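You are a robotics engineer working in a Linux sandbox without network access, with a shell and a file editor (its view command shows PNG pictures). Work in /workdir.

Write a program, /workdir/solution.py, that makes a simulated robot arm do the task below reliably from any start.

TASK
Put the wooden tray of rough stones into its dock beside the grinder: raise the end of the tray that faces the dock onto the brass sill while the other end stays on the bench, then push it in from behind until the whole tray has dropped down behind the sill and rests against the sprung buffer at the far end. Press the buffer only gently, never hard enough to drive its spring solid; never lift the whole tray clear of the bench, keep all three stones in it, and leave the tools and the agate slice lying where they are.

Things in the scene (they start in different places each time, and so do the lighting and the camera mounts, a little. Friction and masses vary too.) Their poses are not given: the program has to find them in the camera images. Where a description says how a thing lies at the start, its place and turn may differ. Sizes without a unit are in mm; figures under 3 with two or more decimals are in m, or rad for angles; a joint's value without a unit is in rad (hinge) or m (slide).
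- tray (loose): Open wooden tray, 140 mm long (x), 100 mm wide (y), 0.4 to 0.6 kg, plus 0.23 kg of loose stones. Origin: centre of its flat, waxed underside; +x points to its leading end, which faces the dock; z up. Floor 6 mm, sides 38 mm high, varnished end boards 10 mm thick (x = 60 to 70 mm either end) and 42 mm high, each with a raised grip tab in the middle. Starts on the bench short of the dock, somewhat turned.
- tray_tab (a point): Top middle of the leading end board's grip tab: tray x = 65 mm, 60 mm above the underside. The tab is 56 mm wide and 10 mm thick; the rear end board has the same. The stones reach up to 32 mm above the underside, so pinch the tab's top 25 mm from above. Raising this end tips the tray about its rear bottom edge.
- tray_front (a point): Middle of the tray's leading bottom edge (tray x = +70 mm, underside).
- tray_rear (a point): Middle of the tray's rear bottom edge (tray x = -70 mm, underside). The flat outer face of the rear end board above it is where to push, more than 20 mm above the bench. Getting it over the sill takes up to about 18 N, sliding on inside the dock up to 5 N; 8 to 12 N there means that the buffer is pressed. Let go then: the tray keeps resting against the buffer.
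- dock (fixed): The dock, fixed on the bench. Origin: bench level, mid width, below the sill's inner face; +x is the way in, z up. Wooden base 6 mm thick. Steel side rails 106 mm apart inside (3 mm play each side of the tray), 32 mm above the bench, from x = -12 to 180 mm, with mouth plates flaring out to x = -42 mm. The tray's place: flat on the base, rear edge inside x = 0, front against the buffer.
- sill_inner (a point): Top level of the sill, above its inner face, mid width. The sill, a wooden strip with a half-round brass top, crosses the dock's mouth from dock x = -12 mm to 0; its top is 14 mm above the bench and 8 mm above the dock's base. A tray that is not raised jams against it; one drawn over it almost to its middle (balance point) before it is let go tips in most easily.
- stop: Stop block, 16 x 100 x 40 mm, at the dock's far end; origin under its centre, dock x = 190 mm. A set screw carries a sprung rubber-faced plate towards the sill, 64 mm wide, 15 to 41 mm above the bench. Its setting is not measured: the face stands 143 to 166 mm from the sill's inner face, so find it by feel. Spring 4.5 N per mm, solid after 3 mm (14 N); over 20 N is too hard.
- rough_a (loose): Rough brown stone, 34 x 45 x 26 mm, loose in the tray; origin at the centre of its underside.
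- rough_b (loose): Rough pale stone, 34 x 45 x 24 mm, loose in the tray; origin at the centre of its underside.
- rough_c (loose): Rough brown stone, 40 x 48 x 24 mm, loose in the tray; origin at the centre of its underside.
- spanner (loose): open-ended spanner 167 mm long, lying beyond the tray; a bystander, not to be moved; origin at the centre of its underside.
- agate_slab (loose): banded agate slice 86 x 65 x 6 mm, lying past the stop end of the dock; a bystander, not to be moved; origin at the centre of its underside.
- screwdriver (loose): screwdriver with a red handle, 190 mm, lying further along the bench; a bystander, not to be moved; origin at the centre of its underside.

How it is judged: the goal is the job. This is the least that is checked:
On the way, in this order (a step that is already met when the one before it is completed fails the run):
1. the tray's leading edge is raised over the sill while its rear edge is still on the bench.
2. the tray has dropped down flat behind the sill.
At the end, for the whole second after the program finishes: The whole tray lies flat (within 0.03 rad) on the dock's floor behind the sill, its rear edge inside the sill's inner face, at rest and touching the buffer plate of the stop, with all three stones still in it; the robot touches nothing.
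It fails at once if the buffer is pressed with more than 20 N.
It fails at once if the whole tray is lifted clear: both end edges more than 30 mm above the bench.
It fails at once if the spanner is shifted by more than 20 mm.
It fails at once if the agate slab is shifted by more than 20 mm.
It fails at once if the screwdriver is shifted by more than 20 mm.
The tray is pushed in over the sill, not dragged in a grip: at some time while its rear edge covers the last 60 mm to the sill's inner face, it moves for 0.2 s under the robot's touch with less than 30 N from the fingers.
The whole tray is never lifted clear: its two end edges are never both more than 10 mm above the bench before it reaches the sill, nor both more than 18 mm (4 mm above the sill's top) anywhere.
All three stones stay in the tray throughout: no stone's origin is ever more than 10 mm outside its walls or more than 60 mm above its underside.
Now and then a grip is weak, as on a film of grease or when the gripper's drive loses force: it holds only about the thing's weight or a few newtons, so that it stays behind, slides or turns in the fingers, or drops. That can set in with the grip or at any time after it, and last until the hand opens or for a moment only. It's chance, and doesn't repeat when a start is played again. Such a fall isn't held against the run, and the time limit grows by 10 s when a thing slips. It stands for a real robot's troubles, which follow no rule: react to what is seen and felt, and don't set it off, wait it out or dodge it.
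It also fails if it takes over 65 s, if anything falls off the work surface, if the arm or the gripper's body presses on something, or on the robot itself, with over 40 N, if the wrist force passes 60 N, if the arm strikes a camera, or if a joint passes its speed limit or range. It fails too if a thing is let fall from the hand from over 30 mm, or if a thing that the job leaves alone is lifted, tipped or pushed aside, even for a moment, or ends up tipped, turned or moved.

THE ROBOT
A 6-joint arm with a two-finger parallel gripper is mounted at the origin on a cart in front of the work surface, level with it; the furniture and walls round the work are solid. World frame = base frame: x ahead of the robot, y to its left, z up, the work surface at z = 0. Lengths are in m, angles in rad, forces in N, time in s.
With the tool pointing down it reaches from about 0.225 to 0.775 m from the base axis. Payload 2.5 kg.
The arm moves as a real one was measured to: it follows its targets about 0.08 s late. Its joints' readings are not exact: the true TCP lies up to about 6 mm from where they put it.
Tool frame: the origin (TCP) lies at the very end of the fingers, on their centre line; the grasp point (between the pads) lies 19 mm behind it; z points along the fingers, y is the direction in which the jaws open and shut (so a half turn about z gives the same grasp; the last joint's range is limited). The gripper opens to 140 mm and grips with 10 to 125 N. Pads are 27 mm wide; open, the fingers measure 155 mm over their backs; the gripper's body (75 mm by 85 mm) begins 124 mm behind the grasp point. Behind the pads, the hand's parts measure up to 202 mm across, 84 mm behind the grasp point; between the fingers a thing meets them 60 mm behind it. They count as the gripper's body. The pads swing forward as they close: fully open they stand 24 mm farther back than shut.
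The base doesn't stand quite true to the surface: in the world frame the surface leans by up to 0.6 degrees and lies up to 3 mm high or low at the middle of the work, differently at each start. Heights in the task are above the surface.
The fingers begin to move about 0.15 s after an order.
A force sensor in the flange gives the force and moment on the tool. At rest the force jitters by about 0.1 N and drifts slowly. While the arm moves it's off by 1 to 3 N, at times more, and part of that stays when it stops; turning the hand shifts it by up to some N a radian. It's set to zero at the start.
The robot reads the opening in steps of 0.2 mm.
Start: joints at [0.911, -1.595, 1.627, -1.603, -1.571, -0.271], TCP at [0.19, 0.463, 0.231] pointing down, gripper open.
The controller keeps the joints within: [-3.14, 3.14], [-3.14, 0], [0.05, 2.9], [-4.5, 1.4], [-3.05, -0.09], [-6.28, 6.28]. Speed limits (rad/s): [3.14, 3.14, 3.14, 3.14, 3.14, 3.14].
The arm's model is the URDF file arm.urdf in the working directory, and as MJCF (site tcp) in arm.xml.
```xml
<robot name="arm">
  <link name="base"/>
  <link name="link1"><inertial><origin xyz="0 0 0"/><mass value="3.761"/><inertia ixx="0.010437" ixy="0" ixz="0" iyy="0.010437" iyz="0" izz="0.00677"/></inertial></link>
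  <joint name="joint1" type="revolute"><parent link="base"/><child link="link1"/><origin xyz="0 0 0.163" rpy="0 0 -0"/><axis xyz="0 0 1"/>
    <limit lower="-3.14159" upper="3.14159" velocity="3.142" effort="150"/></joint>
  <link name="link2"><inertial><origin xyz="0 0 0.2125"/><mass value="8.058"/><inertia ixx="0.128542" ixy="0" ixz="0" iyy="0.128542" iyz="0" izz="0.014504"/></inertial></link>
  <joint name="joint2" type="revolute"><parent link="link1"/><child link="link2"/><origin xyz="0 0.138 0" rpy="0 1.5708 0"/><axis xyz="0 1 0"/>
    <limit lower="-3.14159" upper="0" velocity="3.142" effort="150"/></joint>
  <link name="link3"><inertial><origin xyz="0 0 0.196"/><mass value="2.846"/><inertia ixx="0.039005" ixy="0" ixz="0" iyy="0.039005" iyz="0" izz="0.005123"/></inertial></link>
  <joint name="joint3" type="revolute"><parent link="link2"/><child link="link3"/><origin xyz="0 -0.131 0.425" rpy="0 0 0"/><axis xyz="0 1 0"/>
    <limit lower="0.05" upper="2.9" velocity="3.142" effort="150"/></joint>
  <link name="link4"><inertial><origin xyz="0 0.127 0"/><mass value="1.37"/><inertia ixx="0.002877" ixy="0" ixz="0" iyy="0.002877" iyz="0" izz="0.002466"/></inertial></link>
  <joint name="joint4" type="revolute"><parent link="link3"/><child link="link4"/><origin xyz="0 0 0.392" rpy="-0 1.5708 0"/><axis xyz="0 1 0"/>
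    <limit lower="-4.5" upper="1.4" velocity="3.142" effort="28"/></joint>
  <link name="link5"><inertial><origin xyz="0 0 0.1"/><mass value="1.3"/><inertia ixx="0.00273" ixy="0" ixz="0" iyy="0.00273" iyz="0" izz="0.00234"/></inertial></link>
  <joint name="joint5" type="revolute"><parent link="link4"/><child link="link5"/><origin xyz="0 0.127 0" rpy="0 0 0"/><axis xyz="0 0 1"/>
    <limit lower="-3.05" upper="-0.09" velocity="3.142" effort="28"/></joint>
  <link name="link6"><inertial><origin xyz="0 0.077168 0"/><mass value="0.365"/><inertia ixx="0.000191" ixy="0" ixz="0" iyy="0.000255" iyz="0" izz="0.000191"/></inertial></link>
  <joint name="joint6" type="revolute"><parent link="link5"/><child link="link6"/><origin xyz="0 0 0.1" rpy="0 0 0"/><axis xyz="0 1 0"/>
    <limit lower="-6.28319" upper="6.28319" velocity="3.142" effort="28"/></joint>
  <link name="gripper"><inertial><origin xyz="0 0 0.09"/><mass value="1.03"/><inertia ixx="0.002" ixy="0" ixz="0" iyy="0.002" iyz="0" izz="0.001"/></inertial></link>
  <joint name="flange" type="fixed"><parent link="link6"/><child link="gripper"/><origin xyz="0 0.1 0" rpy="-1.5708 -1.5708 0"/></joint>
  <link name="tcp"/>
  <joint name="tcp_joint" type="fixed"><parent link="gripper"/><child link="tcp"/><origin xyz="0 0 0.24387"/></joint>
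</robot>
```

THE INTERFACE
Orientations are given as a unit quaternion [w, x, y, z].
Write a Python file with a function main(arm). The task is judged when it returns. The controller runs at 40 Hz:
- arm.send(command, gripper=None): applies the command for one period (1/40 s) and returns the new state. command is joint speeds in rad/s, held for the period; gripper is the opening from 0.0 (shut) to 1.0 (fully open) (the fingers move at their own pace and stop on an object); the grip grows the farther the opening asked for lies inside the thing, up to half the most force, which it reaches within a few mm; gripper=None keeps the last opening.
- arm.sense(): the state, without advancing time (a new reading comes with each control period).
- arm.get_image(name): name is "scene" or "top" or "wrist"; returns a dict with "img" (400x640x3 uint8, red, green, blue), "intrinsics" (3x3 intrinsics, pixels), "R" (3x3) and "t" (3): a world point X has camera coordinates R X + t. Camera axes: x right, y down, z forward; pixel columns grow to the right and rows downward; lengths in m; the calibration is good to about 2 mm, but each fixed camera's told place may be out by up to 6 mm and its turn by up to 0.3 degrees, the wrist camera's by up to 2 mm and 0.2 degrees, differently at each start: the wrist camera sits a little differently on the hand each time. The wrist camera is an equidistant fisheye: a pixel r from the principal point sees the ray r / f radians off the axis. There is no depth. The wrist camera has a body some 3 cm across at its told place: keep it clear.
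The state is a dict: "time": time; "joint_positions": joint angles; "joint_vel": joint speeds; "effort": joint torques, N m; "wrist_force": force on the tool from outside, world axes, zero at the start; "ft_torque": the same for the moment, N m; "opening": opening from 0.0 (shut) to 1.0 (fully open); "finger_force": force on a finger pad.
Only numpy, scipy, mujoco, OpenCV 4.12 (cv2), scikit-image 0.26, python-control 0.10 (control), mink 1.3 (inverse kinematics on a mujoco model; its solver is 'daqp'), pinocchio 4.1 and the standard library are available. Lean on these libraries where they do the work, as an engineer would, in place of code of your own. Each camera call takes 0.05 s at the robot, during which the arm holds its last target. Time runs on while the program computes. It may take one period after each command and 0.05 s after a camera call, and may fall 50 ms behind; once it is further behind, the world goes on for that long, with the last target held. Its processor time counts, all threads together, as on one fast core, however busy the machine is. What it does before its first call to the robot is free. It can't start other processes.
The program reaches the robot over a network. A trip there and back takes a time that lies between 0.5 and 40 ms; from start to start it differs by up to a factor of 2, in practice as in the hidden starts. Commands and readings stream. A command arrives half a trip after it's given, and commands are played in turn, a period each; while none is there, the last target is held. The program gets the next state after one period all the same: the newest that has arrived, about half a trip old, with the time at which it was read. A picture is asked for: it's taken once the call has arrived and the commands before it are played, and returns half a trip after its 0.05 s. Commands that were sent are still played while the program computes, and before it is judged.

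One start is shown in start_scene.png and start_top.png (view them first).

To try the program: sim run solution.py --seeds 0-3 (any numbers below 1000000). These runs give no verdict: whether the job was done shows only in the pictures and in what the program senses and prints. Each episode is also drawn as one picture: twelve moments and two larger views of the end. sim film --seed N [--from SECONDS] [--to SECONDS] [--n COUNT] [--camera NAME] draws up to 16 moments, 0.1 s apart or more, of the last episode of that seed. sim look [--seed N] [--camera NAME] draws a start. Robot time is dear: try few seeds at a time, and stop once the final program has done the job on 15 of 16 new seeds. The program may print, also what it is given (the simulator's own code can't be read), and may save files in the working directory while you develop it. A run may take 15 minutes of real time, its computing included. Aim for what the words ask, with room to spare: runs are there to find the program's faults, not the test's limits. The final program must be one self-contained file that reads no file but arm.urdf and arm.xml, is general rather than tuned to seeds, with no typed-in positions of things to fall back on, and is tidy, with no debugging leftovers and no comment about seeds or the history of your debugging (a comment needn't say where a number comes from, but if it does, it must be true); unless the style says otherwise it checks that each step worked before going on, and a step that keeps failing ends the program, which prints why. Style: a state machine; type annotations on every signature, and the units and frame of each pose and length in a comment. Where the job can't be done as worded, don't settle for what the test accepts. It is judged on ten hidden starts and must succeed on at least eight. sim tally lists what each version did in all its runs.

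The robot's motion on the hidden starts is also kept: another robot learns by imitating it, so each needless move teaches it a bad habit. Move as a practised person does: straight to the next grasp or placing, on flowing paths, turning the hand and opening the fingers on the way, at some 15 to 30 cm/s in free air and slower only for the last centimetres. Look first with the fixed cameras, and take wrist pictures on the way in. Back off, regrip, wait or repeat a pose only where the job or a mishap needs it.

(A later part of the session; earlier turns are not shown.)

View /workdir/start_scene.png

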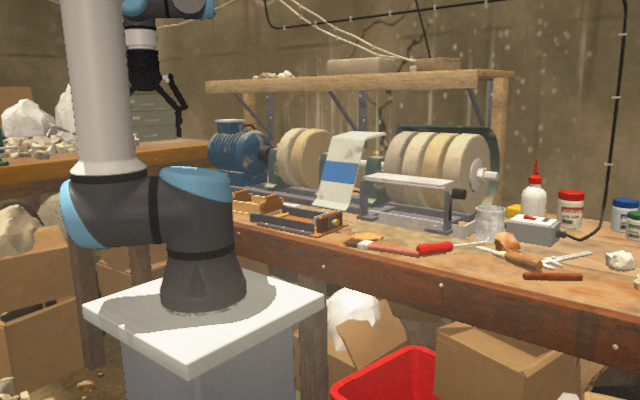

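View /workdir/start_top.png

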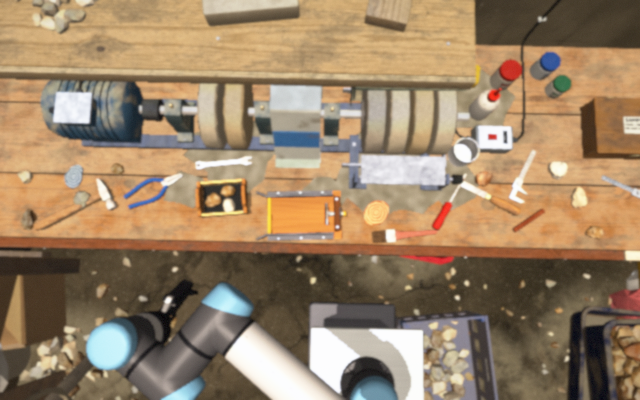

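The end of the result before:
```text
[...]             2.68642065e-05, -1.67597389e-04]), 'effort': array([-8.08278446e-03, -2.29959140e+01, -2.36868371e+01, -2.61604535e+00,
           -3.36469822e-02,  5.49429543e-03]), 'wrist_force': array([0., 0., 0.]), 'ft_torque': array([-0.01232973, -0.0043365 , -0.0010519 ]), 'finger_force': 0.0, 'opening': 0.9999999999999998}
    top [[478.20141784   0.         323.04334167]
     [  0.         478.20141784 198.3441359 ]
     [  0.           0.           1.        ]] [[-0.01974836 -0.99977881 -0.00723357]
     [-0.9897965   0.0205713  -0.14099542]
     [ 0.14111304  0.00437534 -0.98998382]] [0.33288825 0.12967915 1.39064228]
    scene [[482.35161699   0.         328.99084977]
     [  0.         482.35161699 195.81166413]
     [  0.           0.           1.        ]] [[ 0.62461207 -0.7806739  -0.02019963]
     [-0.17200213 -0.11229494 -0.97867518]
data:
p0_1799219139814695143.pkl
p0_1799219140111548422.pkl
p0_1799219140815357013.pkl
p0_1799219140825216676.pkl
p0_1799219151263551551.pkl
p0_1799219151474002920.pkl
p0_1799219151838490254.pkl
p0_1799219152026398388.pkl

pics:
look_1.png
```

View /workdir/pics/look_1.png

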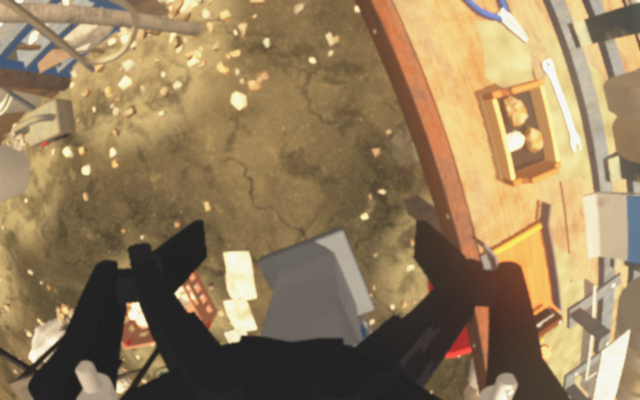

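```bash
cd /workdir; cat > viz0.py <<'E'
import numpy as np,pickle,glob,cv2
def proj(c,P,fish):
    X=P@np.array(c['R']).T+c['t'];K=c['intrinsics']
    if fish:
        r=np.hypot(X[...,0],X[...,1]);s=np.arctan2(r,X[...,2])/r
    else: s=1/X[...,2]
    return X[...,0]*s*K[0][0]+K[0][2],X[...,1]*s*K[1][1]+K[1][2]
out=[]
for f in sorted(glob.glob('data/p0*')):
    d=pickle.load(open(f,'rb'))
    ys=np.arange(0.62,-0.05,-0.001);xs=np.arange(0.7,0.36,-0.001)
    Y,X=np.meshgrid(ys,xs);P=np.stack([X,Y,0*X+.02],-1)
    u,v=proj(d['top'],P,0)
    out.append(cv2.remap(d['top']['img'],u.astype('f4'),v.astype('f4'),cv2.INTER_CUBIC))
im=np.vstack([np.hstack(out[i:i+2]) for i in range(0,8,2)])
cv2.imwrite('pics/a.png',im[...,::-1])
E
python viz0.py
```

View /workdir/pics/a.png

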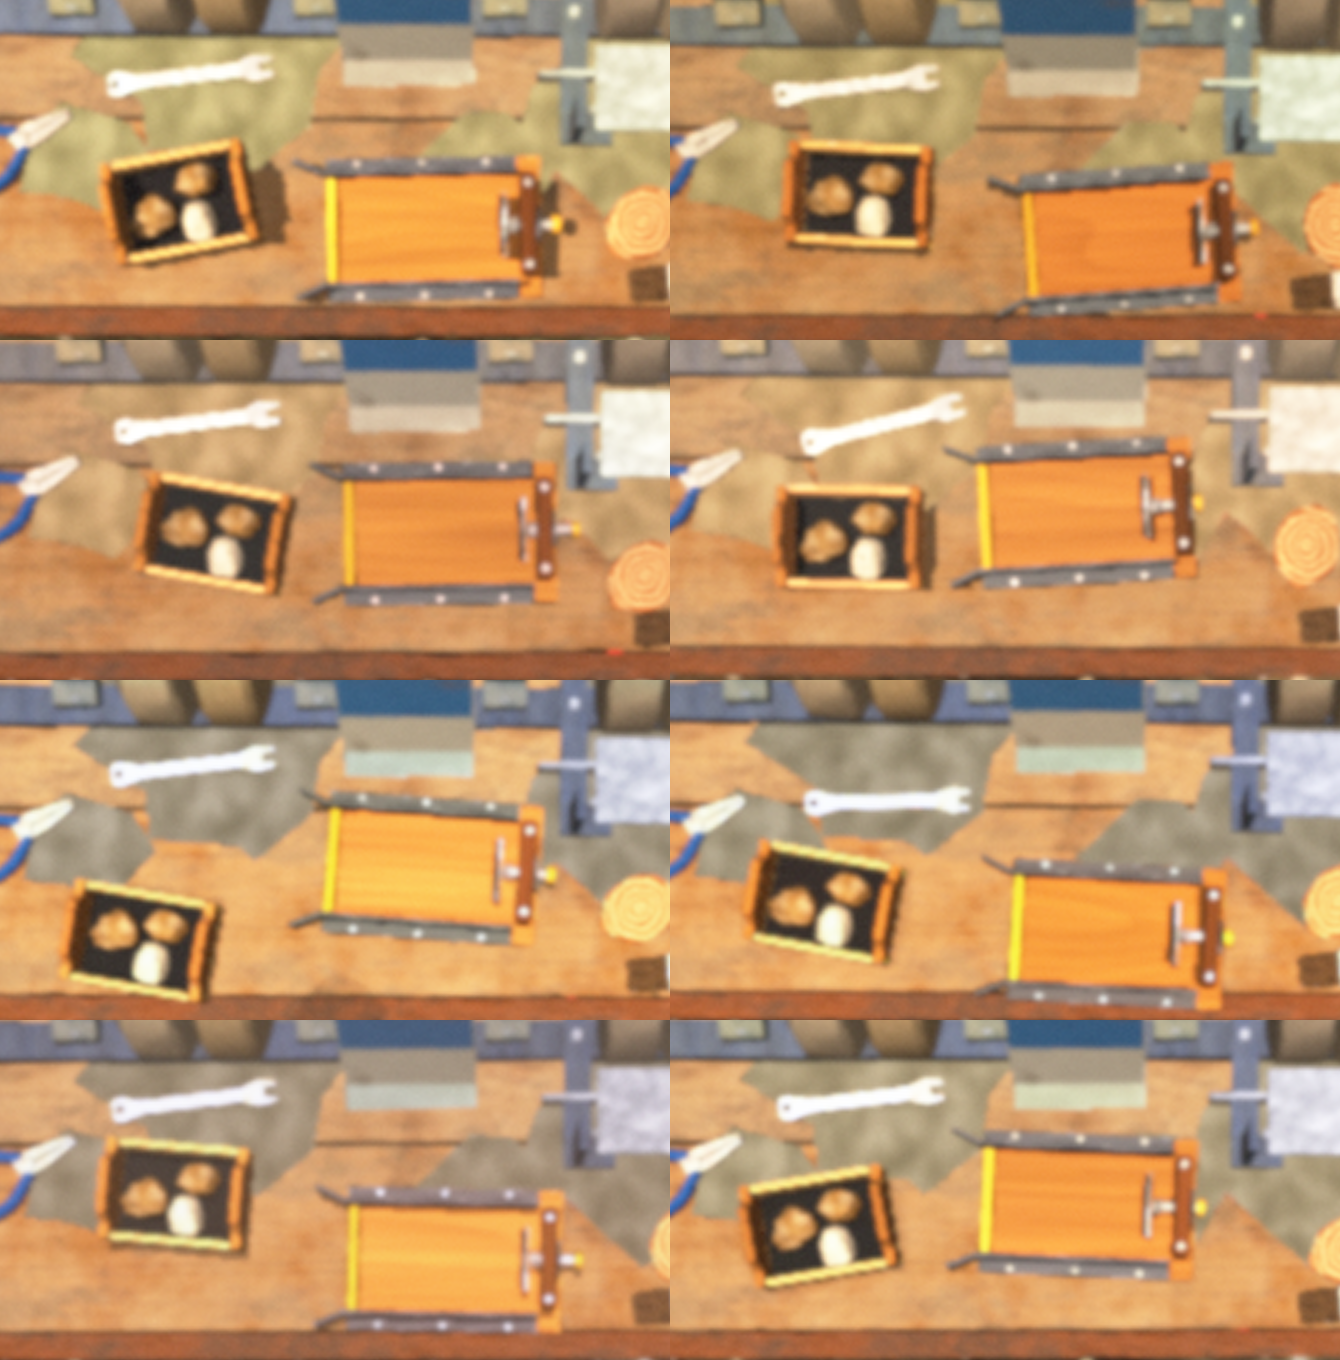

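```bash
cd /workdir; cat > coarse.py <<'E'
import numpy as np,cv2
def project(c,P,fish):
    X=P@np.array(c['R']).T+c['t'];K=c['intrinsics']
    if fish:
        r=np.hypot(X[...,0],X[...,1])+1e-12;s=np.arctan2(r,X[...,2])/r
    else: s=1/X[...,2]
    return X[...,0]*s*K[0][0]+K[0][2],X[...,1]*s*K[1][1]+K[1][2]
CELL=0.004
xs=np.arange(0.22,0.80,CELL);ys=np.arange(-0.6,0.72,CELL)
def plan(c,z):
    X,Y=np.meshgrid(xs,ys,indexing='ij')
    u,v=project(c,np.stack([X,Y,0*X+z],-1),0)
    return cv2.remap(c['img'],u.astype('f4'),v.astype('f4'),cv2.INTER_LINEAR,borderMode=cv2.BORDER_REPLICATE).astype('f4')
def search(feat,boxes,half):
    n=int(half/CELL);g=np.arange(-n,n+1)*CELL;X,Y=np.meshgrid(g,g,indexing='ij');res=[]
    for yaw in np.arange(0,np.pi,np.pi/36):
        a=np.abs(X*np.cos(yaw)+Y*np.sin(yaw));b=np.abs(-X*np.sin(yaw)+Y*np.cos(yaw))
        sc=None
        for plus,minus in boxes:
            k=0
            for s,(a0,a1,b0,b1) in ((1,plus),(-1,minus)):
                m=np.clip(np.minimum(np.minimum(a-a0,a1-a),np.minimum(b-b0,b1-b))/CELL+.5,0,1);k=k+s*m/m.sum()
            r=cv2.filter2D(feat,-1,k.astype('f4'))
            sc=r if sc is None else np.minimum(sc,r)
        i,j=np.unravel_index(sc.argmax(),sc.shape);res.append((sc[i,j],xs[i],ys[j],yaw))
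    return max(res),res
def coarse(c):
    im=plan(c,0.038)
    t,r1=search(np.log(im[...,0]+20),[((-1,.06,.044,.05),(-1,.055,.036,.042)),((.06,.07,-1,.045),(.05,.058,-1,.04))],.09)
    im=plan(c,0.015)
    d,r2=search((im[...,0]-im[...,2])/(im.sum(-1)+30),[((-1,.075,.034,.05),(-1,.085,.056,.066))],.12)
    return t,d
if __name__=='__main__':
    import pickle,glob,time
    for f in sorted(glob.glob('data/p0*')):
        d=pickle.load(open(f,'rb'));t0=time.time()
        print(np.round(coarse(d['top']),3).tolist(),time.time()-t0)
E
python coarse.py
cat > probe1.py <<'E'
import numpy as np, pickle, time, mujoco
from scipy.spatial.transform import Rotation as Ro
E
sed '/^if __name__/,$d' coarse.py >> probe1.py
cat >> probe1.py <<'E'
m=mujoco.MjModel.from_xml_path('arm.xml');D=mujoco.MjData(m)
def fk(q):
    D.qpos[:]=q;mujoco.mj_kinematics(m,D);mujoco.mj_comPos(m,D);return D.site_xpos[0].copy(),D.site_xmat[0].reshape(3,3).copy()
def ik(q,p,R):
    q=q.copy();J=np.zeros((6,6))
    for _ in range(3):
        a,A=fk(q);mujoco.mj_jacSite(m,D,J[:3],J[3:],0)
        q+=np.linalg.solve(J,np.r_[p-a,Ro.from_matrix(R@A.T).as_rotvec()])
    return q
def main(arm):
    s=arm.sense();q=np.array(s['joint_positions']);top=arm.get_image('top');t,d=coarse(top)
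    log=[];pics=[]
    print(fk(q),t,d)
    def move(p,R,T,g,shots=()):
        nonlocal q,s
        a,A=fk(q);w=Ro.from_matrix(R@A.T).as_rotvec();n=int(T*40)
        for i in range(1,n+1):
            u=i/n;u=u**3*(10-15*u+6*u*u)
            qn=ik(q,a+(p-a)*u,Ro.from_rotvec(w*u).as_matrix()@A)
            s=arm.send((qn-q)*40,g);q=qn;log.append((q.copy(),s))
            if i in shots: pics.append((len(log),arm.get_image('wrist'),arm.sense()))
    yaw=t[3]-np.pi
    ex=np.array([np.cos(yaw),np.sin(yaw),0]);z=np.array([0,0,-1.])
    R=np.stack([np.cross(ex,z),ex,z],1)
    if np.trace(R.T@fk(q)[1])<1: R=R*[-1,-1,1]
    print(R)
    tab=np.array([t[1],t[2],0])+.065*ex
    p=tab+[-.04,0,.13]
    move(p,R,1.8,.3,(45,60,72))
    move(p,R,.3,.3,(12,))
    p=tab+[0,0,.075]
    move(p,R,.8,.3,(32,))
    pickle.dump(dict(top=top,t=t,d=d,log=log,pics=pics,scene=arm.get_image('scene')),open(f'data/p1_{time.time_ns()}.pkl','wb'))
E
```

```text
[[0.572, 0.496, 0.44, 1.745], [0.296, 0.472, 0.208, 1.571]] 0.43548107147216797
[[0.547, 0.504, 0.432, 1.484], [0.329, 0.464, 0.164, 1.658]] 0.43362855911254883
[[0.548, 0.504, 0.408, 1.396], [0.296, 0.508, 0.188, 1.571]] 0.45499324798583984
[[0.528, 0.5, 0.44, 1.571], [0.279, 0.528, 0.228, 1.658]] 0.38922643661499023
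[[0.61, 0.44, 0.484, 1.396], [0.257, 0.516, 0.212, 1.484]] 0.36997342109680176
[[0.576, 0.476, 0.468, 1.396], [0.293, 0.448, 0.192, 1.484]] 0.3671278953552246
[[0.479, 0.524, 0.444, 1.484], [0.239, 0.46, 0.172, 1.571]] 0.3983621597290039
[[0.568, 0.492, 0.472, 1.745], [0.289, 0.516, 0.208, 1.571]] 0.45275330543518066
```

```bash
cd /workdir; sim run probe1.py --seeds 0-3; cat > viz1.py <<'E'
import numpy as np,pickle,glob,cv2
rows=[]
for f in sorted(glob.glob('data/p1*')):
    d=pickle.load(open(f,'rb'))
    rows.append([p[1]['img'] for p in d['pics']])
    q=np.array([l[0] for l in d['log']]);m=np.array([l[1]['joint_positions'] for l in d['log']])
    print(np.round((q-m)[[83,-1]],4),[ (round(p[2]['time'],3),round(d['log'][p[0]-1][1]['time'],3)) for p in d['pics']])
r=rows[0]
cv2.imwrite('pics/a.png',np.vstack([np.hstack(r[:2]),np.hstack(r[3:5]),np.hstack([rows[1][3],rows[2][3]])])[...,::-1])
cv2.imwrite('pics/b.png',cv2.resize(r[3][20:300,100:640],None,fx=3,fy=3,interpolation=cv2.INTER_CUBIC)[...,::-1])
E
python viz1.py
```

View /workdir/pics/a.png

View /workdir/pics/b.png

```text
seed 0: ran (4.95 s, 0.32 s of it while the program computed)
  peaks (forces smoothed over 0.04 s; joint_speed as a share of its limit): {'wrist_N': 3.79, 'joint_speed': 0.24}
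  printed:
    (array([0.18953768, 0.46268653, 0.23118682]), array([[ 3.79060348e-01,  9.25371954e-01, -3.31014836e-06],
           [ 9.25371953e-01, -3.79060348e-01, -1.60254808e-05],
           [-1.60842764e-05,  3.01150586e-06, -1.00000000e+00]])) (np.float32(0.52775085), np.float64(0.5000000000000002), np.float64(0.44000000000000095), np.float64(1.5707963267948966)) (np.float32(0.27934295), np.float64(0.5280000000000002), np.float64(0.22800000000000076), np.float64(1.658062789394613))
    [[ 1.000000e+00  6.123234e-17  0.000000e+00]
     [ 6.123234e-17 -1.000000e+00  0.000000e+00]
     [ 0.000000e+00  0.000000e+00 -1.000000e+00]]
seed 1: ran (4.9 s, 0.28 s of it while the program computed)
  peaks (forces smoothed over 0.04 s; joint_speed as a share of its limit): {'wrist_N': 3.79, 'joint_speed': 0.27}
  printed:
    (array([0.18953475, 0.46269219, 0.23119272]), array([[ 3.79071453e-01,  9.25367405e-01,  4.04828797e-06],
           [ 9.25367405e-01, -3.79071453e-01, -6.54637460e-06],
           [-4.52321127e-06,  6.22769747e-06, -1.00000000e+00]])) (np.float32(0.5472157), np.float64(0.5040000000000002), np.float64(0.43200000000000094), np.float64(1.48352986419518)) (np.float32(0.32873103), np.float64(0.4640000000000002), np.float64(0.1640000000000007), np.float64(1.658062789394613))
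    [[ 0.9961947  -0.08715574  0.        ]
     [-0.08715574 -0.9961947   0.        ]
     [ 0.          0.         -1.        ]]
seed 2: ran (4.77 s, 0.16 s of it while the program computed)
  peaks (forces smoothed over 0.04 s; joint_speed as a share of its limit): {'wrist_N': 3.85, 'joint_speed': 0.18}
  printed:
    (array([0.18952983, 0.46268855, 0.23118682]), array([[ 3.79060348e-01,  9.25371954e-01,  6.16951859e-06],
           [ 9.25371953e-01, -3.79060348e-01, -2.33838055e-05],
           [-1.93000979e-05,  1.45729729e-05, -1.00000000e+00]])) (np.float32(0.5719891), np.float64(0.4960000000000002), np.float64(0.44000000000000095), np.float64(1.7453292519943295)) (np.float32(0.29585132), np.float64(0.4720000000000002), np.float64(0.20800000000000074), np.float64(1.5707963267948966))
    [[ 0.98480775  0.17364818  0.        ]
     [ 0.17364818 -0.98480775  0.        ]
     [ 0.          0.         -1.        ]]
seed 3: ran (4.8 s, 0.16 s of it while the program computed)
  peaks (forces smoothed over 0.04 s; joint_speed as a share of its limit): {'wrist_N': 3.85, 'joint_speed': 0.28}
  printed:
    (array([0.18953149, 0.46269472, 0.23119272]), array([[ 3.79071453e-01,  9.25367405e-01, -5.43093948e-06],
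           [ 9.25367405e-01, -3.79071453e-01,  8.11902839e-07],
           [-1.30740569e-06, -5.33338356e-06, -1.00000000e+00]])) (np.float32(0.54810476), np.float64(0.5040000000000002), np.float64(0.4080000000000009), np.float64(1.3962634015954636)) (np.float32(0.29576954), np.float64(0.5080000000000002), np.float64(0.18800000000000072), np.float64(1.5707963267948966))
    [[ 0.98480775 -0.17364818  0.        ]
     [-0.17364818 -0.98480775  0.        ]
     [ 0.          0.         -1.        ]]
seed 0 drawn, picture: /workdir/pics/film_12_0.png
seed 1 drawn, picture: /workdir/pics/film_12_1.png
seed 2 drawn, picture: /workdir/pics/film_12_2.png
seed 3 drawn, picture: /workdir/pics/film_12_3.png
4 run
[[-0.      0.      0.      0.      0.     -0.    ]
 [-0.0002  0.0011 -0.0003 -0.0015  0.     -0.0004]] [(1.567, 1.5), (2.0, 1.942), (2.367, 2.3), (2.725, 2.667), (3.592, 3.525)]
[[-0.     -0.     -0.      0.      0.      0.    ]
 [-0.0002  0.0012 -0.0003 -0.0015  0.     -0.0004]] [(1.408, 1.342), (1.85, 1.783), (2.217, 2.15), (2.575, 2.517), (3.442, 3.375)]
[[ 0.      0.     -0.     -0.      0.      0.    ]
 [-0.0002  0.0011 -0.0003 -0.0015  0.     -0.0004]] [(1.533, 1.467), (1.967, 1.908), (2.325, 2.267), (2.683, 2.625), (3.542, 3.483)]
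[[ 0.     -0.      0.     -0.     -0.     -0.    ]
 [-0.0002  0.0011 -0.0003 -0.0014  0.     -0.0004]] [(1.4, 1.342), (1.833, 1.775), (2.192, 2.133), (2.55, 2.492), (3.408, 3.35)]
```

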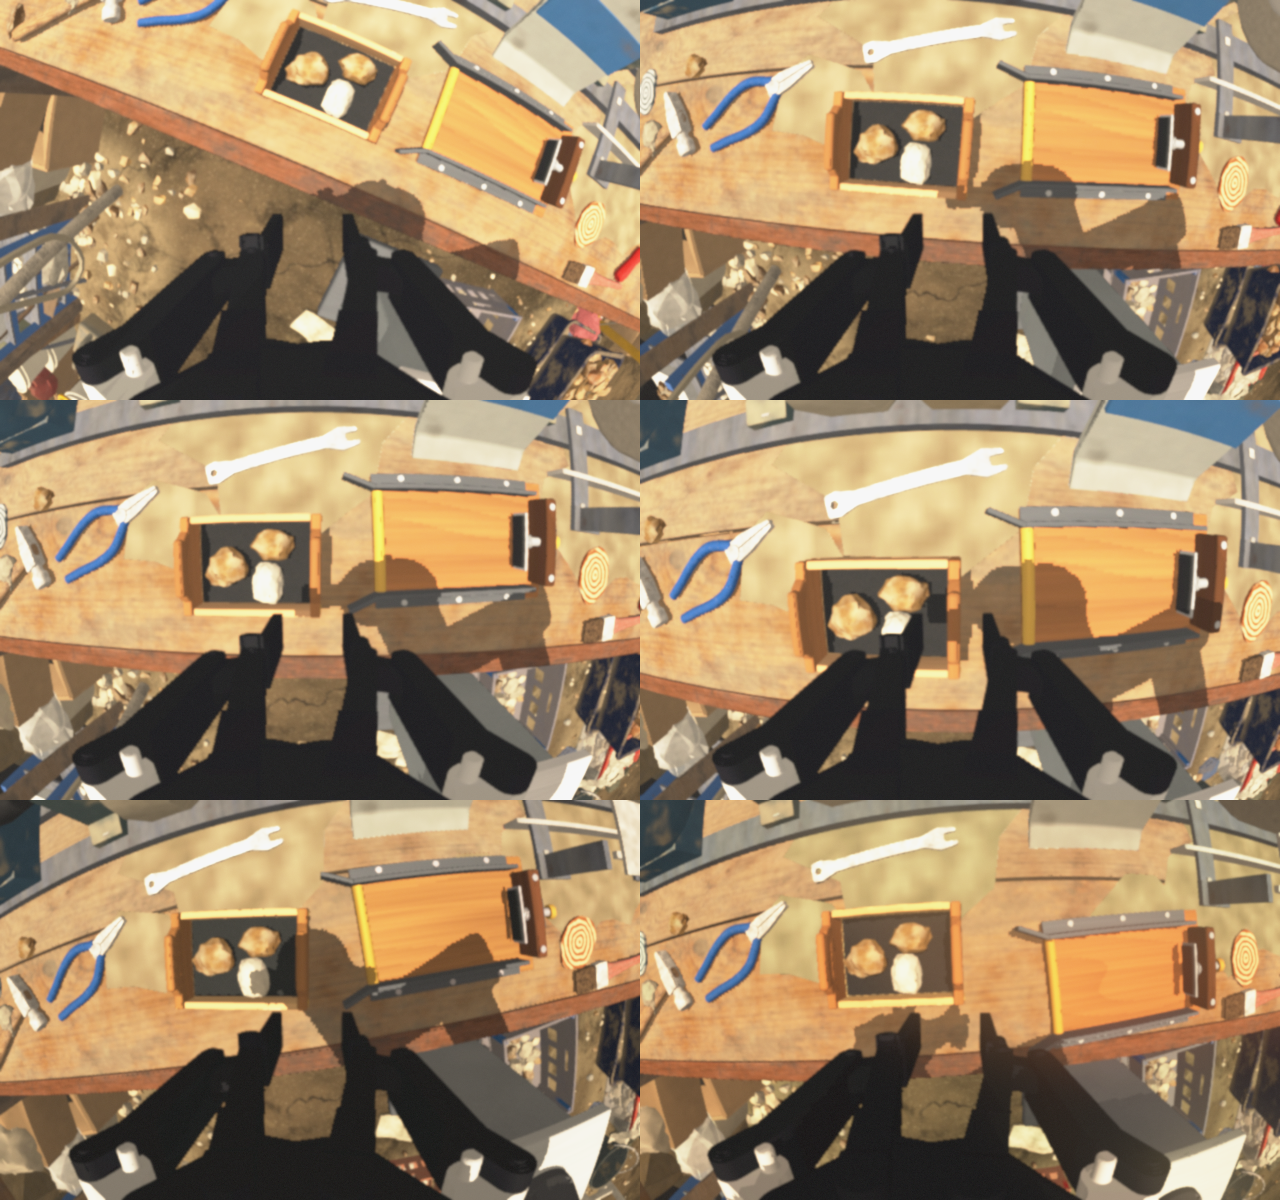

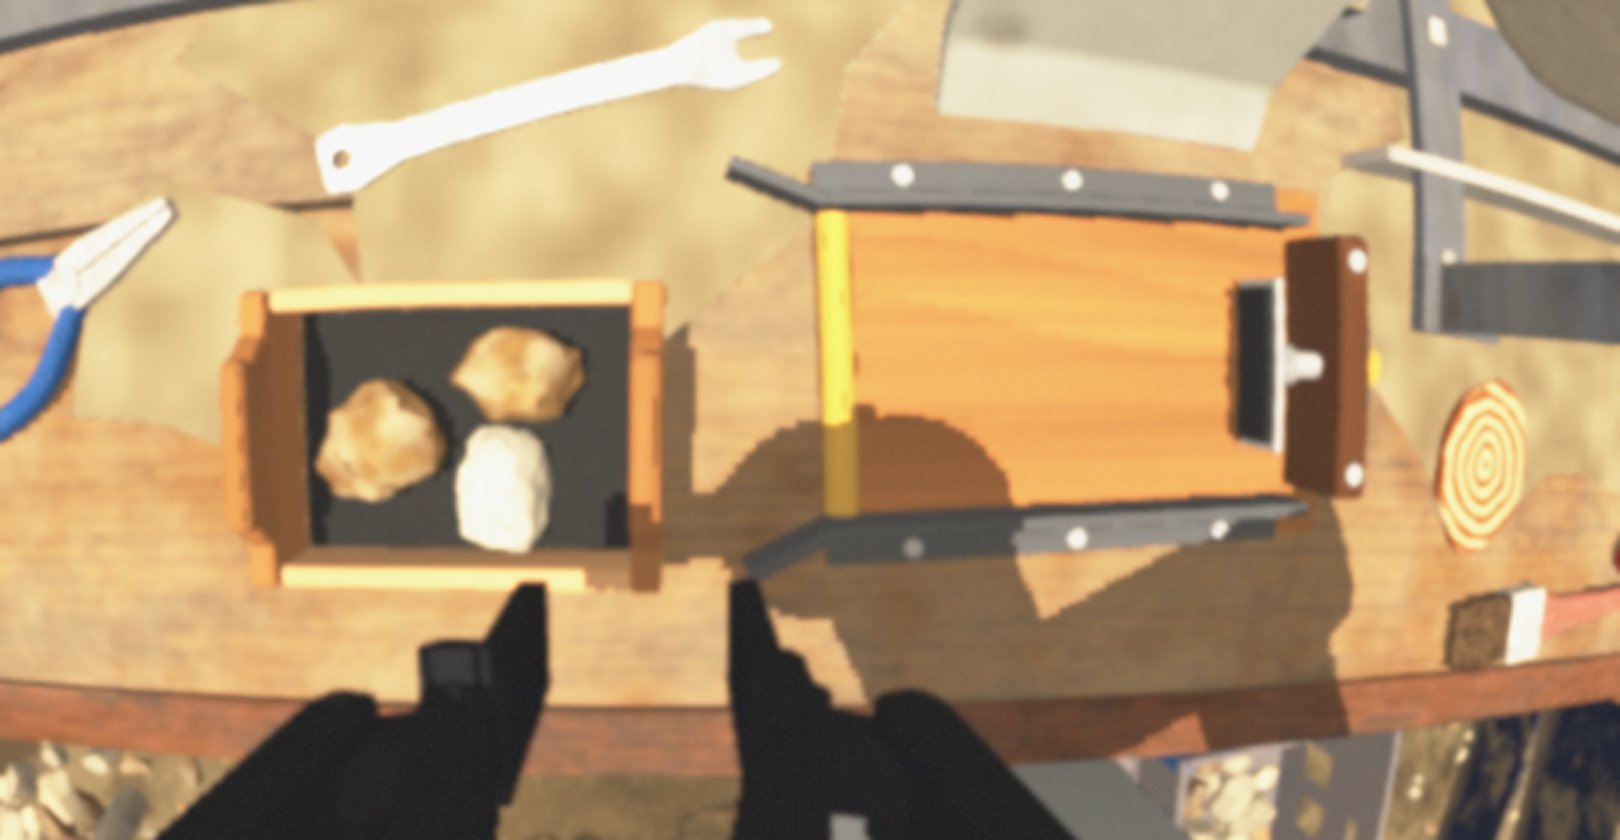

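```bash
cd /workdir; cat > viz2.py <<'E'
import numpy as np,pickle,glob,cv2
from coarse import project
fs=sorted(glob.glob('data/p1*'));d=pickle.load(open(fs[0],'rb'))
print(d['t'],d['d'])
out=[]
for z in (0.006,0.032):
  row=[]
  for k in (1,4):
    c=d['pics'][k][1]
    yaw=d['d'][3]-np.pi
    a,b=np.meshgrid(np.arange(-.16,.14,.0004),np.arange(.09,-.09,-.0004))
    P=np.stack([d['d'][1]+a*np.cos(yaw)-b*np.sin(yaw),d['d'][2]+a*np.sin(yaw)+b*np.cos(yaw),0*a+z],-1)
    u,v=project(c,P,1)
    im=cv2.remap(c['img'],u.astype('f4'),v.astype('f4'),cv2.INTER_CUBIC)
    im[::25,::25]=[0,0,255];im[1::25,::25]=[0,0,255];im[::25,1::25]=[0,0,255]
    row.append(im)
  out.append(np.hstack(row))
cv2.imwrite('pics/a.png',np.vstack(out)[...,::-1])
E
python viz2.py
```

View /workdir/pics/a.png

```text
(np.float32(0.52775085), np.float64(0.5000000000000002), np.float64(0.44000000000000095), np.float64(1.5707963267948966)) (np.float32(0.27934295), np.float64(0.5280000000000002), np.float64(0.22800000000000076), np.float64(1.658062789394613))
```

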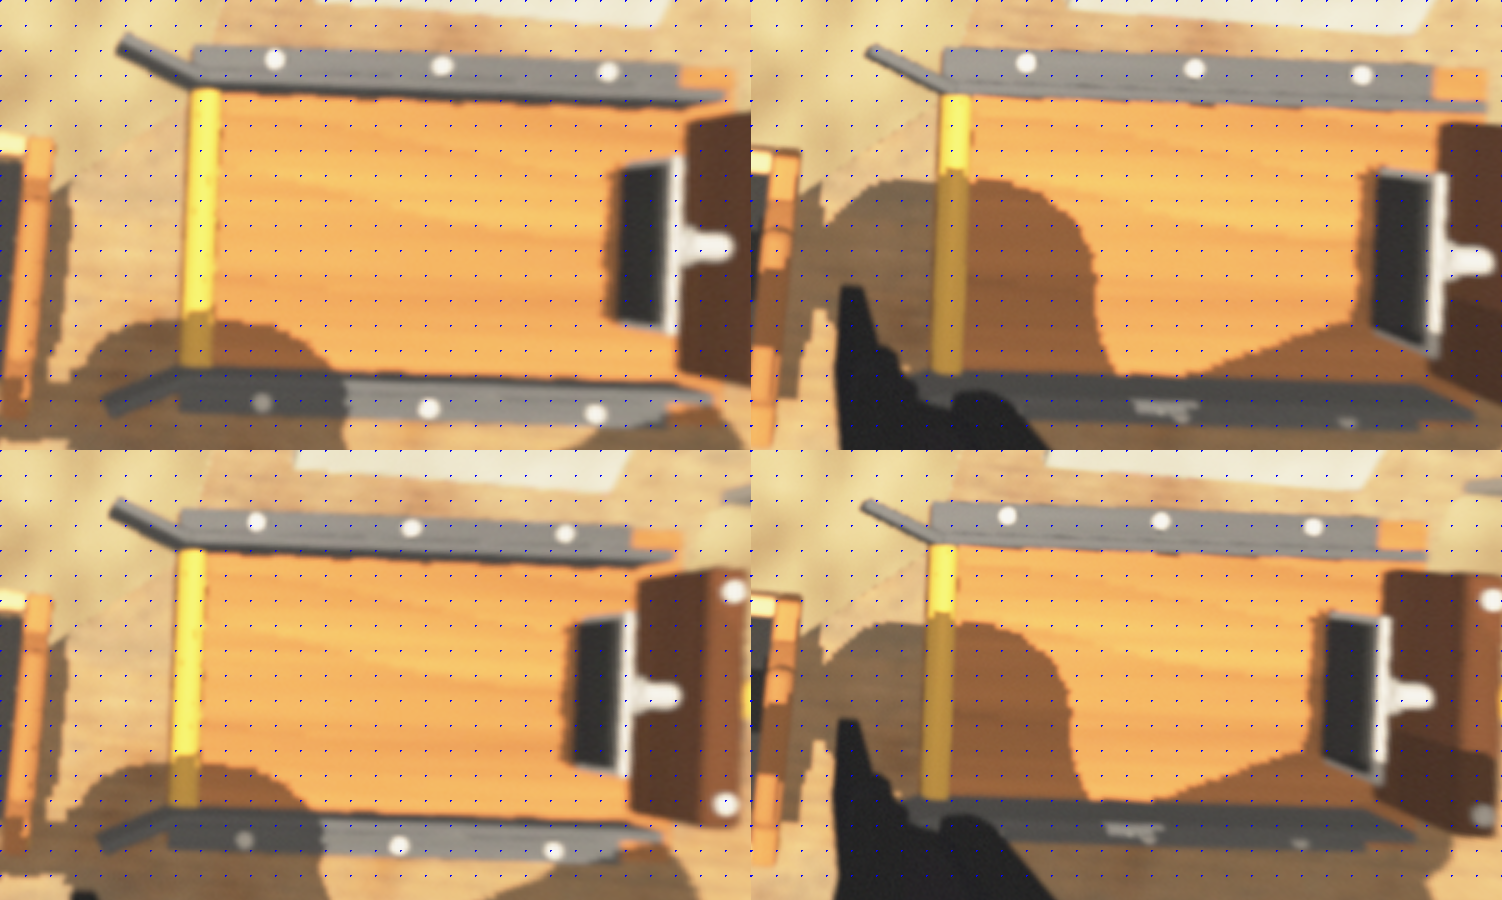

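```bash
cd /workdir; cat > fit0.py <<'E'
import numpy as np,pickle,glob,cv2
from coarse import project
from scipy.optimize import least_squares
from scipy.ndimage import map_coordinates
# edge: A,B,dir (3D direction in which the channel rises), channel, n
def tray_model(w=.043,zf=.006,xi=.06):
    E=[];Bx=[]
    for s in (1,-1):
        E+=[('floor_y%d'%s,(-.052,s*w,zf),(.052,s*w,zf),(0,s,0),0),
            ('topin_y%d'%s,(-.052,s*w,.038),(.052,s*w,.038),(0,s,0),0),
            ('topout_y%d'%s,(-.052,s*.05,.038),(.052,s*.05,.038),(0,-s,0),0),
            ('floor_x%d'%s,(s*xi,-.038,zf),(s*xi,.038,zf),(s,0,0),0),
            ('tabin_x%d'%s,(s*xi,-.024,.06),(s*xi,.024,.06),(s,0,0),0),
            ('tabout_x%d'%s,(s*.07,-.024,.06),(s*.07,.024,.06),(-s,0,0),1)]
        Bx+=[((0,s*(w+.05)/2,.019),(.06,(.05-w)/2,.019)),((s*.065,0,.021),(.005,.05,.021)),((s*.065,0,.051),(.005,.028,.009))]
    return E,Bx
def dock_model(w=.053,o=.071,zo=.008):
    E=[];Bx=[]
    for s in (1,-1):
        E+=[('in%d'%s,(.008,s*w,.006),(.14,s*w,.006),(0,-s,0),1),
            ('top%d'%s,(.008,s*w,.032),(.14,s*w,.032),(0,-s,0),1),
            ('out%d'%s,(-.004,s*o,zo),(.17,s*o,zo),(0,s,0),1)]
        Bx+=[((.084,s*(w+.0015),.016),(.096,.0015,.016))]
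    E+=[('sill_o',(-.012,-.045,.008),(-.012,.045,.008),(1,0,0),2),('sill_i',(0,-.045,.008),(0,.045,.008),(-1,0,0),3)]
    return E,Bx
CH=np.array([[.6,.4,0],[1,0,-1],[0,1,-1],[-.7,1,0]])
def Rz(a): return np.array([[np.cos(a),-np.sin(a),0],[np.sin(a),np.cos(a),0],[0,0,1]])
def pts(model,n=14):
    u=np.linspace(0,1,n)[:,None]
    return np.vstack([np.array(e[1])*(1-u)+np.array(e[2])*u for e in model[0]])
def pr(c,P): return np.stack(project(c,P,1),-1)
def measure(c,model,p,rng,n=14):
    E,Bx=model;P=pts(model);R=Rz(p[3]);W=P@R.T+p[:3]
    cam=R.T@(-np.array(c['R']).T@c['t']-p[:3]);d=cam-P
    vis=np.ones(len(P),bool)
    for ce,h in Bx:
        a=(np.array(ce)-np.array(h)+1e-5-P)/d;b=(np.array(ce)+np.array(h)-1e-5-P)/d
        t0=np.minimum(a,b).max(1);t1=np.maximum(a,b).min(1);vis&=~((t0<t1)&(t1>0))
    T=np.repeat([np.subtract(e[2],e[1]) for e in E],n,0)@R.T*.01;N=np.repeat([e[3] for e in E],n,0)@R.T*.001
    uv=pr(c,W);t=pr(c,W+T)-uv;nn=np.c_[-t[:,1],t[:,0]];nn/=np.linalg.norm(nn,axis=1)[:,None];nn*=np.sign(((pr(c,W+N)-uv)*nn).sum(1))[:,None]
    s=np.arange(-rng-1,rng+1.01,.25);S=uv[:,None]+s[None,:,None]*nn[:,None]
    rgb=np.stack([map_coordinates(c['img'][...,k].astype('f4'),[S[...,1],S[...,0]],order=1) for k in range(3)],-1)
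    f=(rgb*CH[np.repeat([e[4] for e in E],n)][:,None]).sum(-1)
    from scipy.ndimage import gaussian_filter1d
    g=gaussian_filter1d(f,2.5,axis=1,order=1)[:,4:-4]*4;k=g.argmax(1);off=s[4:-4][k]
    vis&=(g.max(1)>4)&(abs(off)<rng)&(uv[:,1]<208+.3*np.maximum(0,abs(uv[:,0]-315)-50))
    return uv+off[:,None]*nn,nn,vis
def fit(cs,model,p):
    p=np.array(p,float)
    for rng in (10,6,3,2):
        M=[measure(c,model,p,rng) for c in cs]
        def res(p,full=False):
            W=pts(model)@Rz(p[3]).T+p[:3]
            r=[((m[0]-pr(c,W))*m[1]).sum(1) for c,m in zip(cs,M)]
            return r if full else np.concatenate([a[m[2]] for a,m in zip(r,M)])
        p=least_squares(res,p,loss='cauchy',f_scale=rng/4,x_scale=[1,1,1,10]).x
    return p,res(p,True),M
if __name__=='__main__':
  ims=[]
  for f in sorted(glob.glob('data/p1*')):
    d=pickle.load(open(f,'rb'));t=d['t'];k=d['d'];yaw=k[3]-np.pi
    ini={'tray':[t[1],t[2],0,t[3]-np.pi],'dock':[k[1]-.08*np.cos(yaw),k[2]-.08*np.sin(yaw),0,yaw]}
    cs=[p[1] for p in d['pics']];im=cv2.resize(cs[3]['img'],None,fx=3,fy=3,interpolation=cv2.INTER_CUBIC)
    for name,model in (('tray',tray_model()),('dock',dock_model())):
        print(name,np.round(np.array(ini[name])*1e3,1))
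        for c in cs: print('  ',np.round(fit([c],model,ini[name])[0]*1e3,1))
        p,r,M=fit(cs,model,ini[name]);print(' all',np.round(p*1e3,1))
        r=np.array(r);v=np.array([m[2] for m in M]);r[~v]=np.nan
        print({e[0]:(round(float(np.nanmedian(r[:,i*14:i*14+14])),2),int(v[:,i*14:i*14+14].sum())) for i,e in enumerate(model[0]) if v[:,i*14:i*14+14].any()})
        for a,b,o in zip(pr(cs[3],pts(model)@Rz(p[3]).T+p[:3]),M[3][0],M[3][2]):
            if o: cv2.circle(im,tuple(np.int32(a*3+1.5)),2,(0,0,255),-1);cv2.circle(im,tuple(np.int32(b*3+1.5)),1,(0,255,0),-1)
    ims.append(im[120:720,450:1750])
  cv2.imwrite('pics/a.png',np.vstack(ims[:2])[...,::-1])
E
python fit0.py
```

View /workdir/pics/a.png

```text
tray [  500.    440.      0.  -1570.8]
   [  496.5   439.7     7.3 -1584.1]
   [  497.3   440.1     9.7 -1581.5]
   [  497.5   440.2     9.4 -1581.4]
   [  497.4   440.1     9.8 -1584.3]
   [  497.4   440.3     9.  -1576.8]
 all [  497.2   440.1     8.9 -1582.6]
{'floor_y1': (0.35, 56), 'topin_y1': (-0.79, 70), 'topout_y1': (-0.47, 70), 'floor_x1': (-0.15, 14), 'tabin_x1': (0.24, 59), 'tabout_x1': (0.27, 58), 'floor_y-1': (0.01, 34), 'topin_y-1': (-0.5, 44), 'topout_y-1': (-0.51, 39), 'floor_x-1': (0.72, 67), 'tabin_x-1': (0.23, 66), 'tabout_x-1': (0.77, 67)}
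dock [  521.    307.7     0.  -1483.5]
   [  517.9   303.9    11.6 -1522.2]
   [  519.8   304.     11.1 -1521.6]
   [  520.2   304.     11.1 -1520.9]
   [  520.2   304.     10.9 -1521.1]
   [  520.5   303.5     8.9 -1519.4]
 all [  520.1   303.7    10.2 -1520.9]
{'in1': (-0.12, 70), 'top1': (-0.16, 14), 'out1': (0.05, 70), 'in-1': (-0.2, 50), 'top-1': (-1.85, 12), 'out-1': (0.15, 59), 'sill_o': (0.2, 66), 'sill_i': (0.54, 65)}
tray [  504.    408.      0.  -1745.3]
   [  507.1   413.      1.8 -1757.5]
   [  508.2   413.3     3.1 -1749. ]
   [  508.7   413.      4.  -1753.2]
   [  508.8   413.      3.9 -1751.7]
   [  508.4   413.1     3.9 -1754. ]
 all [  508.2   413.2     2.2 -1752.6]
{'floor_y1': (0.81, 42), 'topin_y1': (-0.67, 70), 'topout_y1': (-0.55, 68), 'floor_x1': (0.37, 10), 'tabin_x1': (-0.04, 61), 'tabout_x1': (0.03, 55), 'floor_y-1': (-0.26, 34), 'topin_y-1': (-0.27, 55), 'topout_y-1': (-0.49, 46), 'floor_x-1': (1.34, 54), 'tabin_x-1': (0.86, 69), 'tabout_x-1': (0.38, 69)}
dock [  508.    268.      0.  -1570.8]
   [  507.    275.7     6.1 -1568.4]
   [  509.2   275.1     5.8 -1568. ]
   [  509.7   275.      5.7 -1569. ]
   [  509.7   274.9     5.9 -1568.9]
   [  509.6   275.6     3.4 -1565.7]
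 all [  509.6   275.      4.4 -1568.2]
{'in1': (-0.13, 70), 'top1': (0.13, 14), 'out1': (0.05, 70), 'in-1': (-0.24, 53), 'top-1': (-1.88, 1), 'out-1': (0.5, 61), 'sill_o': (0.19, 68), 'sill_i': (2.05, 41)}
tray [  504.    432.      0.  -1658.1]
   [  508.4   425.8     2.3 -1625.2]
   [  509.7   426.7     3.2 -1625.8]
   [  510.2   426.5     4.  -1623. ]
   [  510.2   426.5     4.3 -1624. ]
   [  510.1   427.      3.1 -1626.2]
 all [  509.7   426.5     3.4 -1623.9]
{'floor_y1': (1.77, 43), 'topin_y1': (-0.23, 70), 'topout_y1': (-0.77, 69), 'floor_x1': (0.33, 14), 'tabin_x1': (0.21, 62), 'tabout_x1': (0.79, 62), 'floor_y-1': (0.19, 36), 'topin_y-1': (-0.54, 55), 'topout_y-1': (-0.44, 49), 'floor_x-1': (0.25, 60), 'tabin_x-1': (0.51, 67), 'tabout_x-1': (0.49, 68)}
dock [  457.    243.7     0.  -1483.5]
   [  458.1   253.      6.2 -1506. ]
   [  459.7   254.9     7.  -1502. ]
   [  460.4   255.5     7.5 -1502.9]
   [  460.5   255.3     7.5 -1503.4]
   [  461.6   253.6     2.8 -1506.3]
 all [  460.    253.3     5.8 -1503.3]
{'in1': (1.47, 14), 'top1': (0.22, 47), 'out1': (0.74, 66), 'in-1': (-0.24, 51), 'top-1': (0.25, 14), 'out-1': (0.08, 39), 'sill_o': (0.4, 59), 'sill_i': (1.35, 62)}
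tray [  496.    440.      0.  -1396.3]
   [  492.2   436.3     3.9 -1394. ]
   [  492.7   438.1     3.9 -1390.8]
   [  492.2   438.3     4.4 -1388.5]
   [  492.    438.3     4.3 -1388.5]
   [  491.9   438.2     5.6 -1388.8]
 all [  492.2   438.1     4.7 -1389.2]
{'floor_y1': (-0.01, 56), 'topin_y1': (-1.0, 70), 'topout_y1': (-0.22, 70), 'floor_x1': (0.78, 28), 'tabin_x1': (0.03, 59), 'tabout_x1': (0.21, 59), 'floor_y-1': (-0.5, 33), 'topin_y-1': (-0.76, 42), 'topout_y-1': (-0.48, 36), 'floor_x-1': (-0.04, 56), 'tabin_x-1': (0.24, 66), 'tabout_x-1': (0.3, 52)}
dock [  472.    288.      0.  -1570.8]
   [  464.3   284.5     7.5 -1565.1]
   [  465.2   285.7     8.8 -1559.5]
   [ 4.653e+02  2.839e+02  9.000e-01 -1.557e+03]
   [  465.4   284.3     2.1 -1558.2]
   [  466.9   286.3    10.4 -1556.8]
 all [  465.3   283.9     2.7 -1556.8]
{'in1': (0.13, 14), 'top1': (0.01, 56), 'out1': (0.24, 70), 'in-1': (-1.5, 7), 'top-1': (-0.0, 5), 'sill_o': (0.17, 40), 'sill_i': (0.2, 39)}
```

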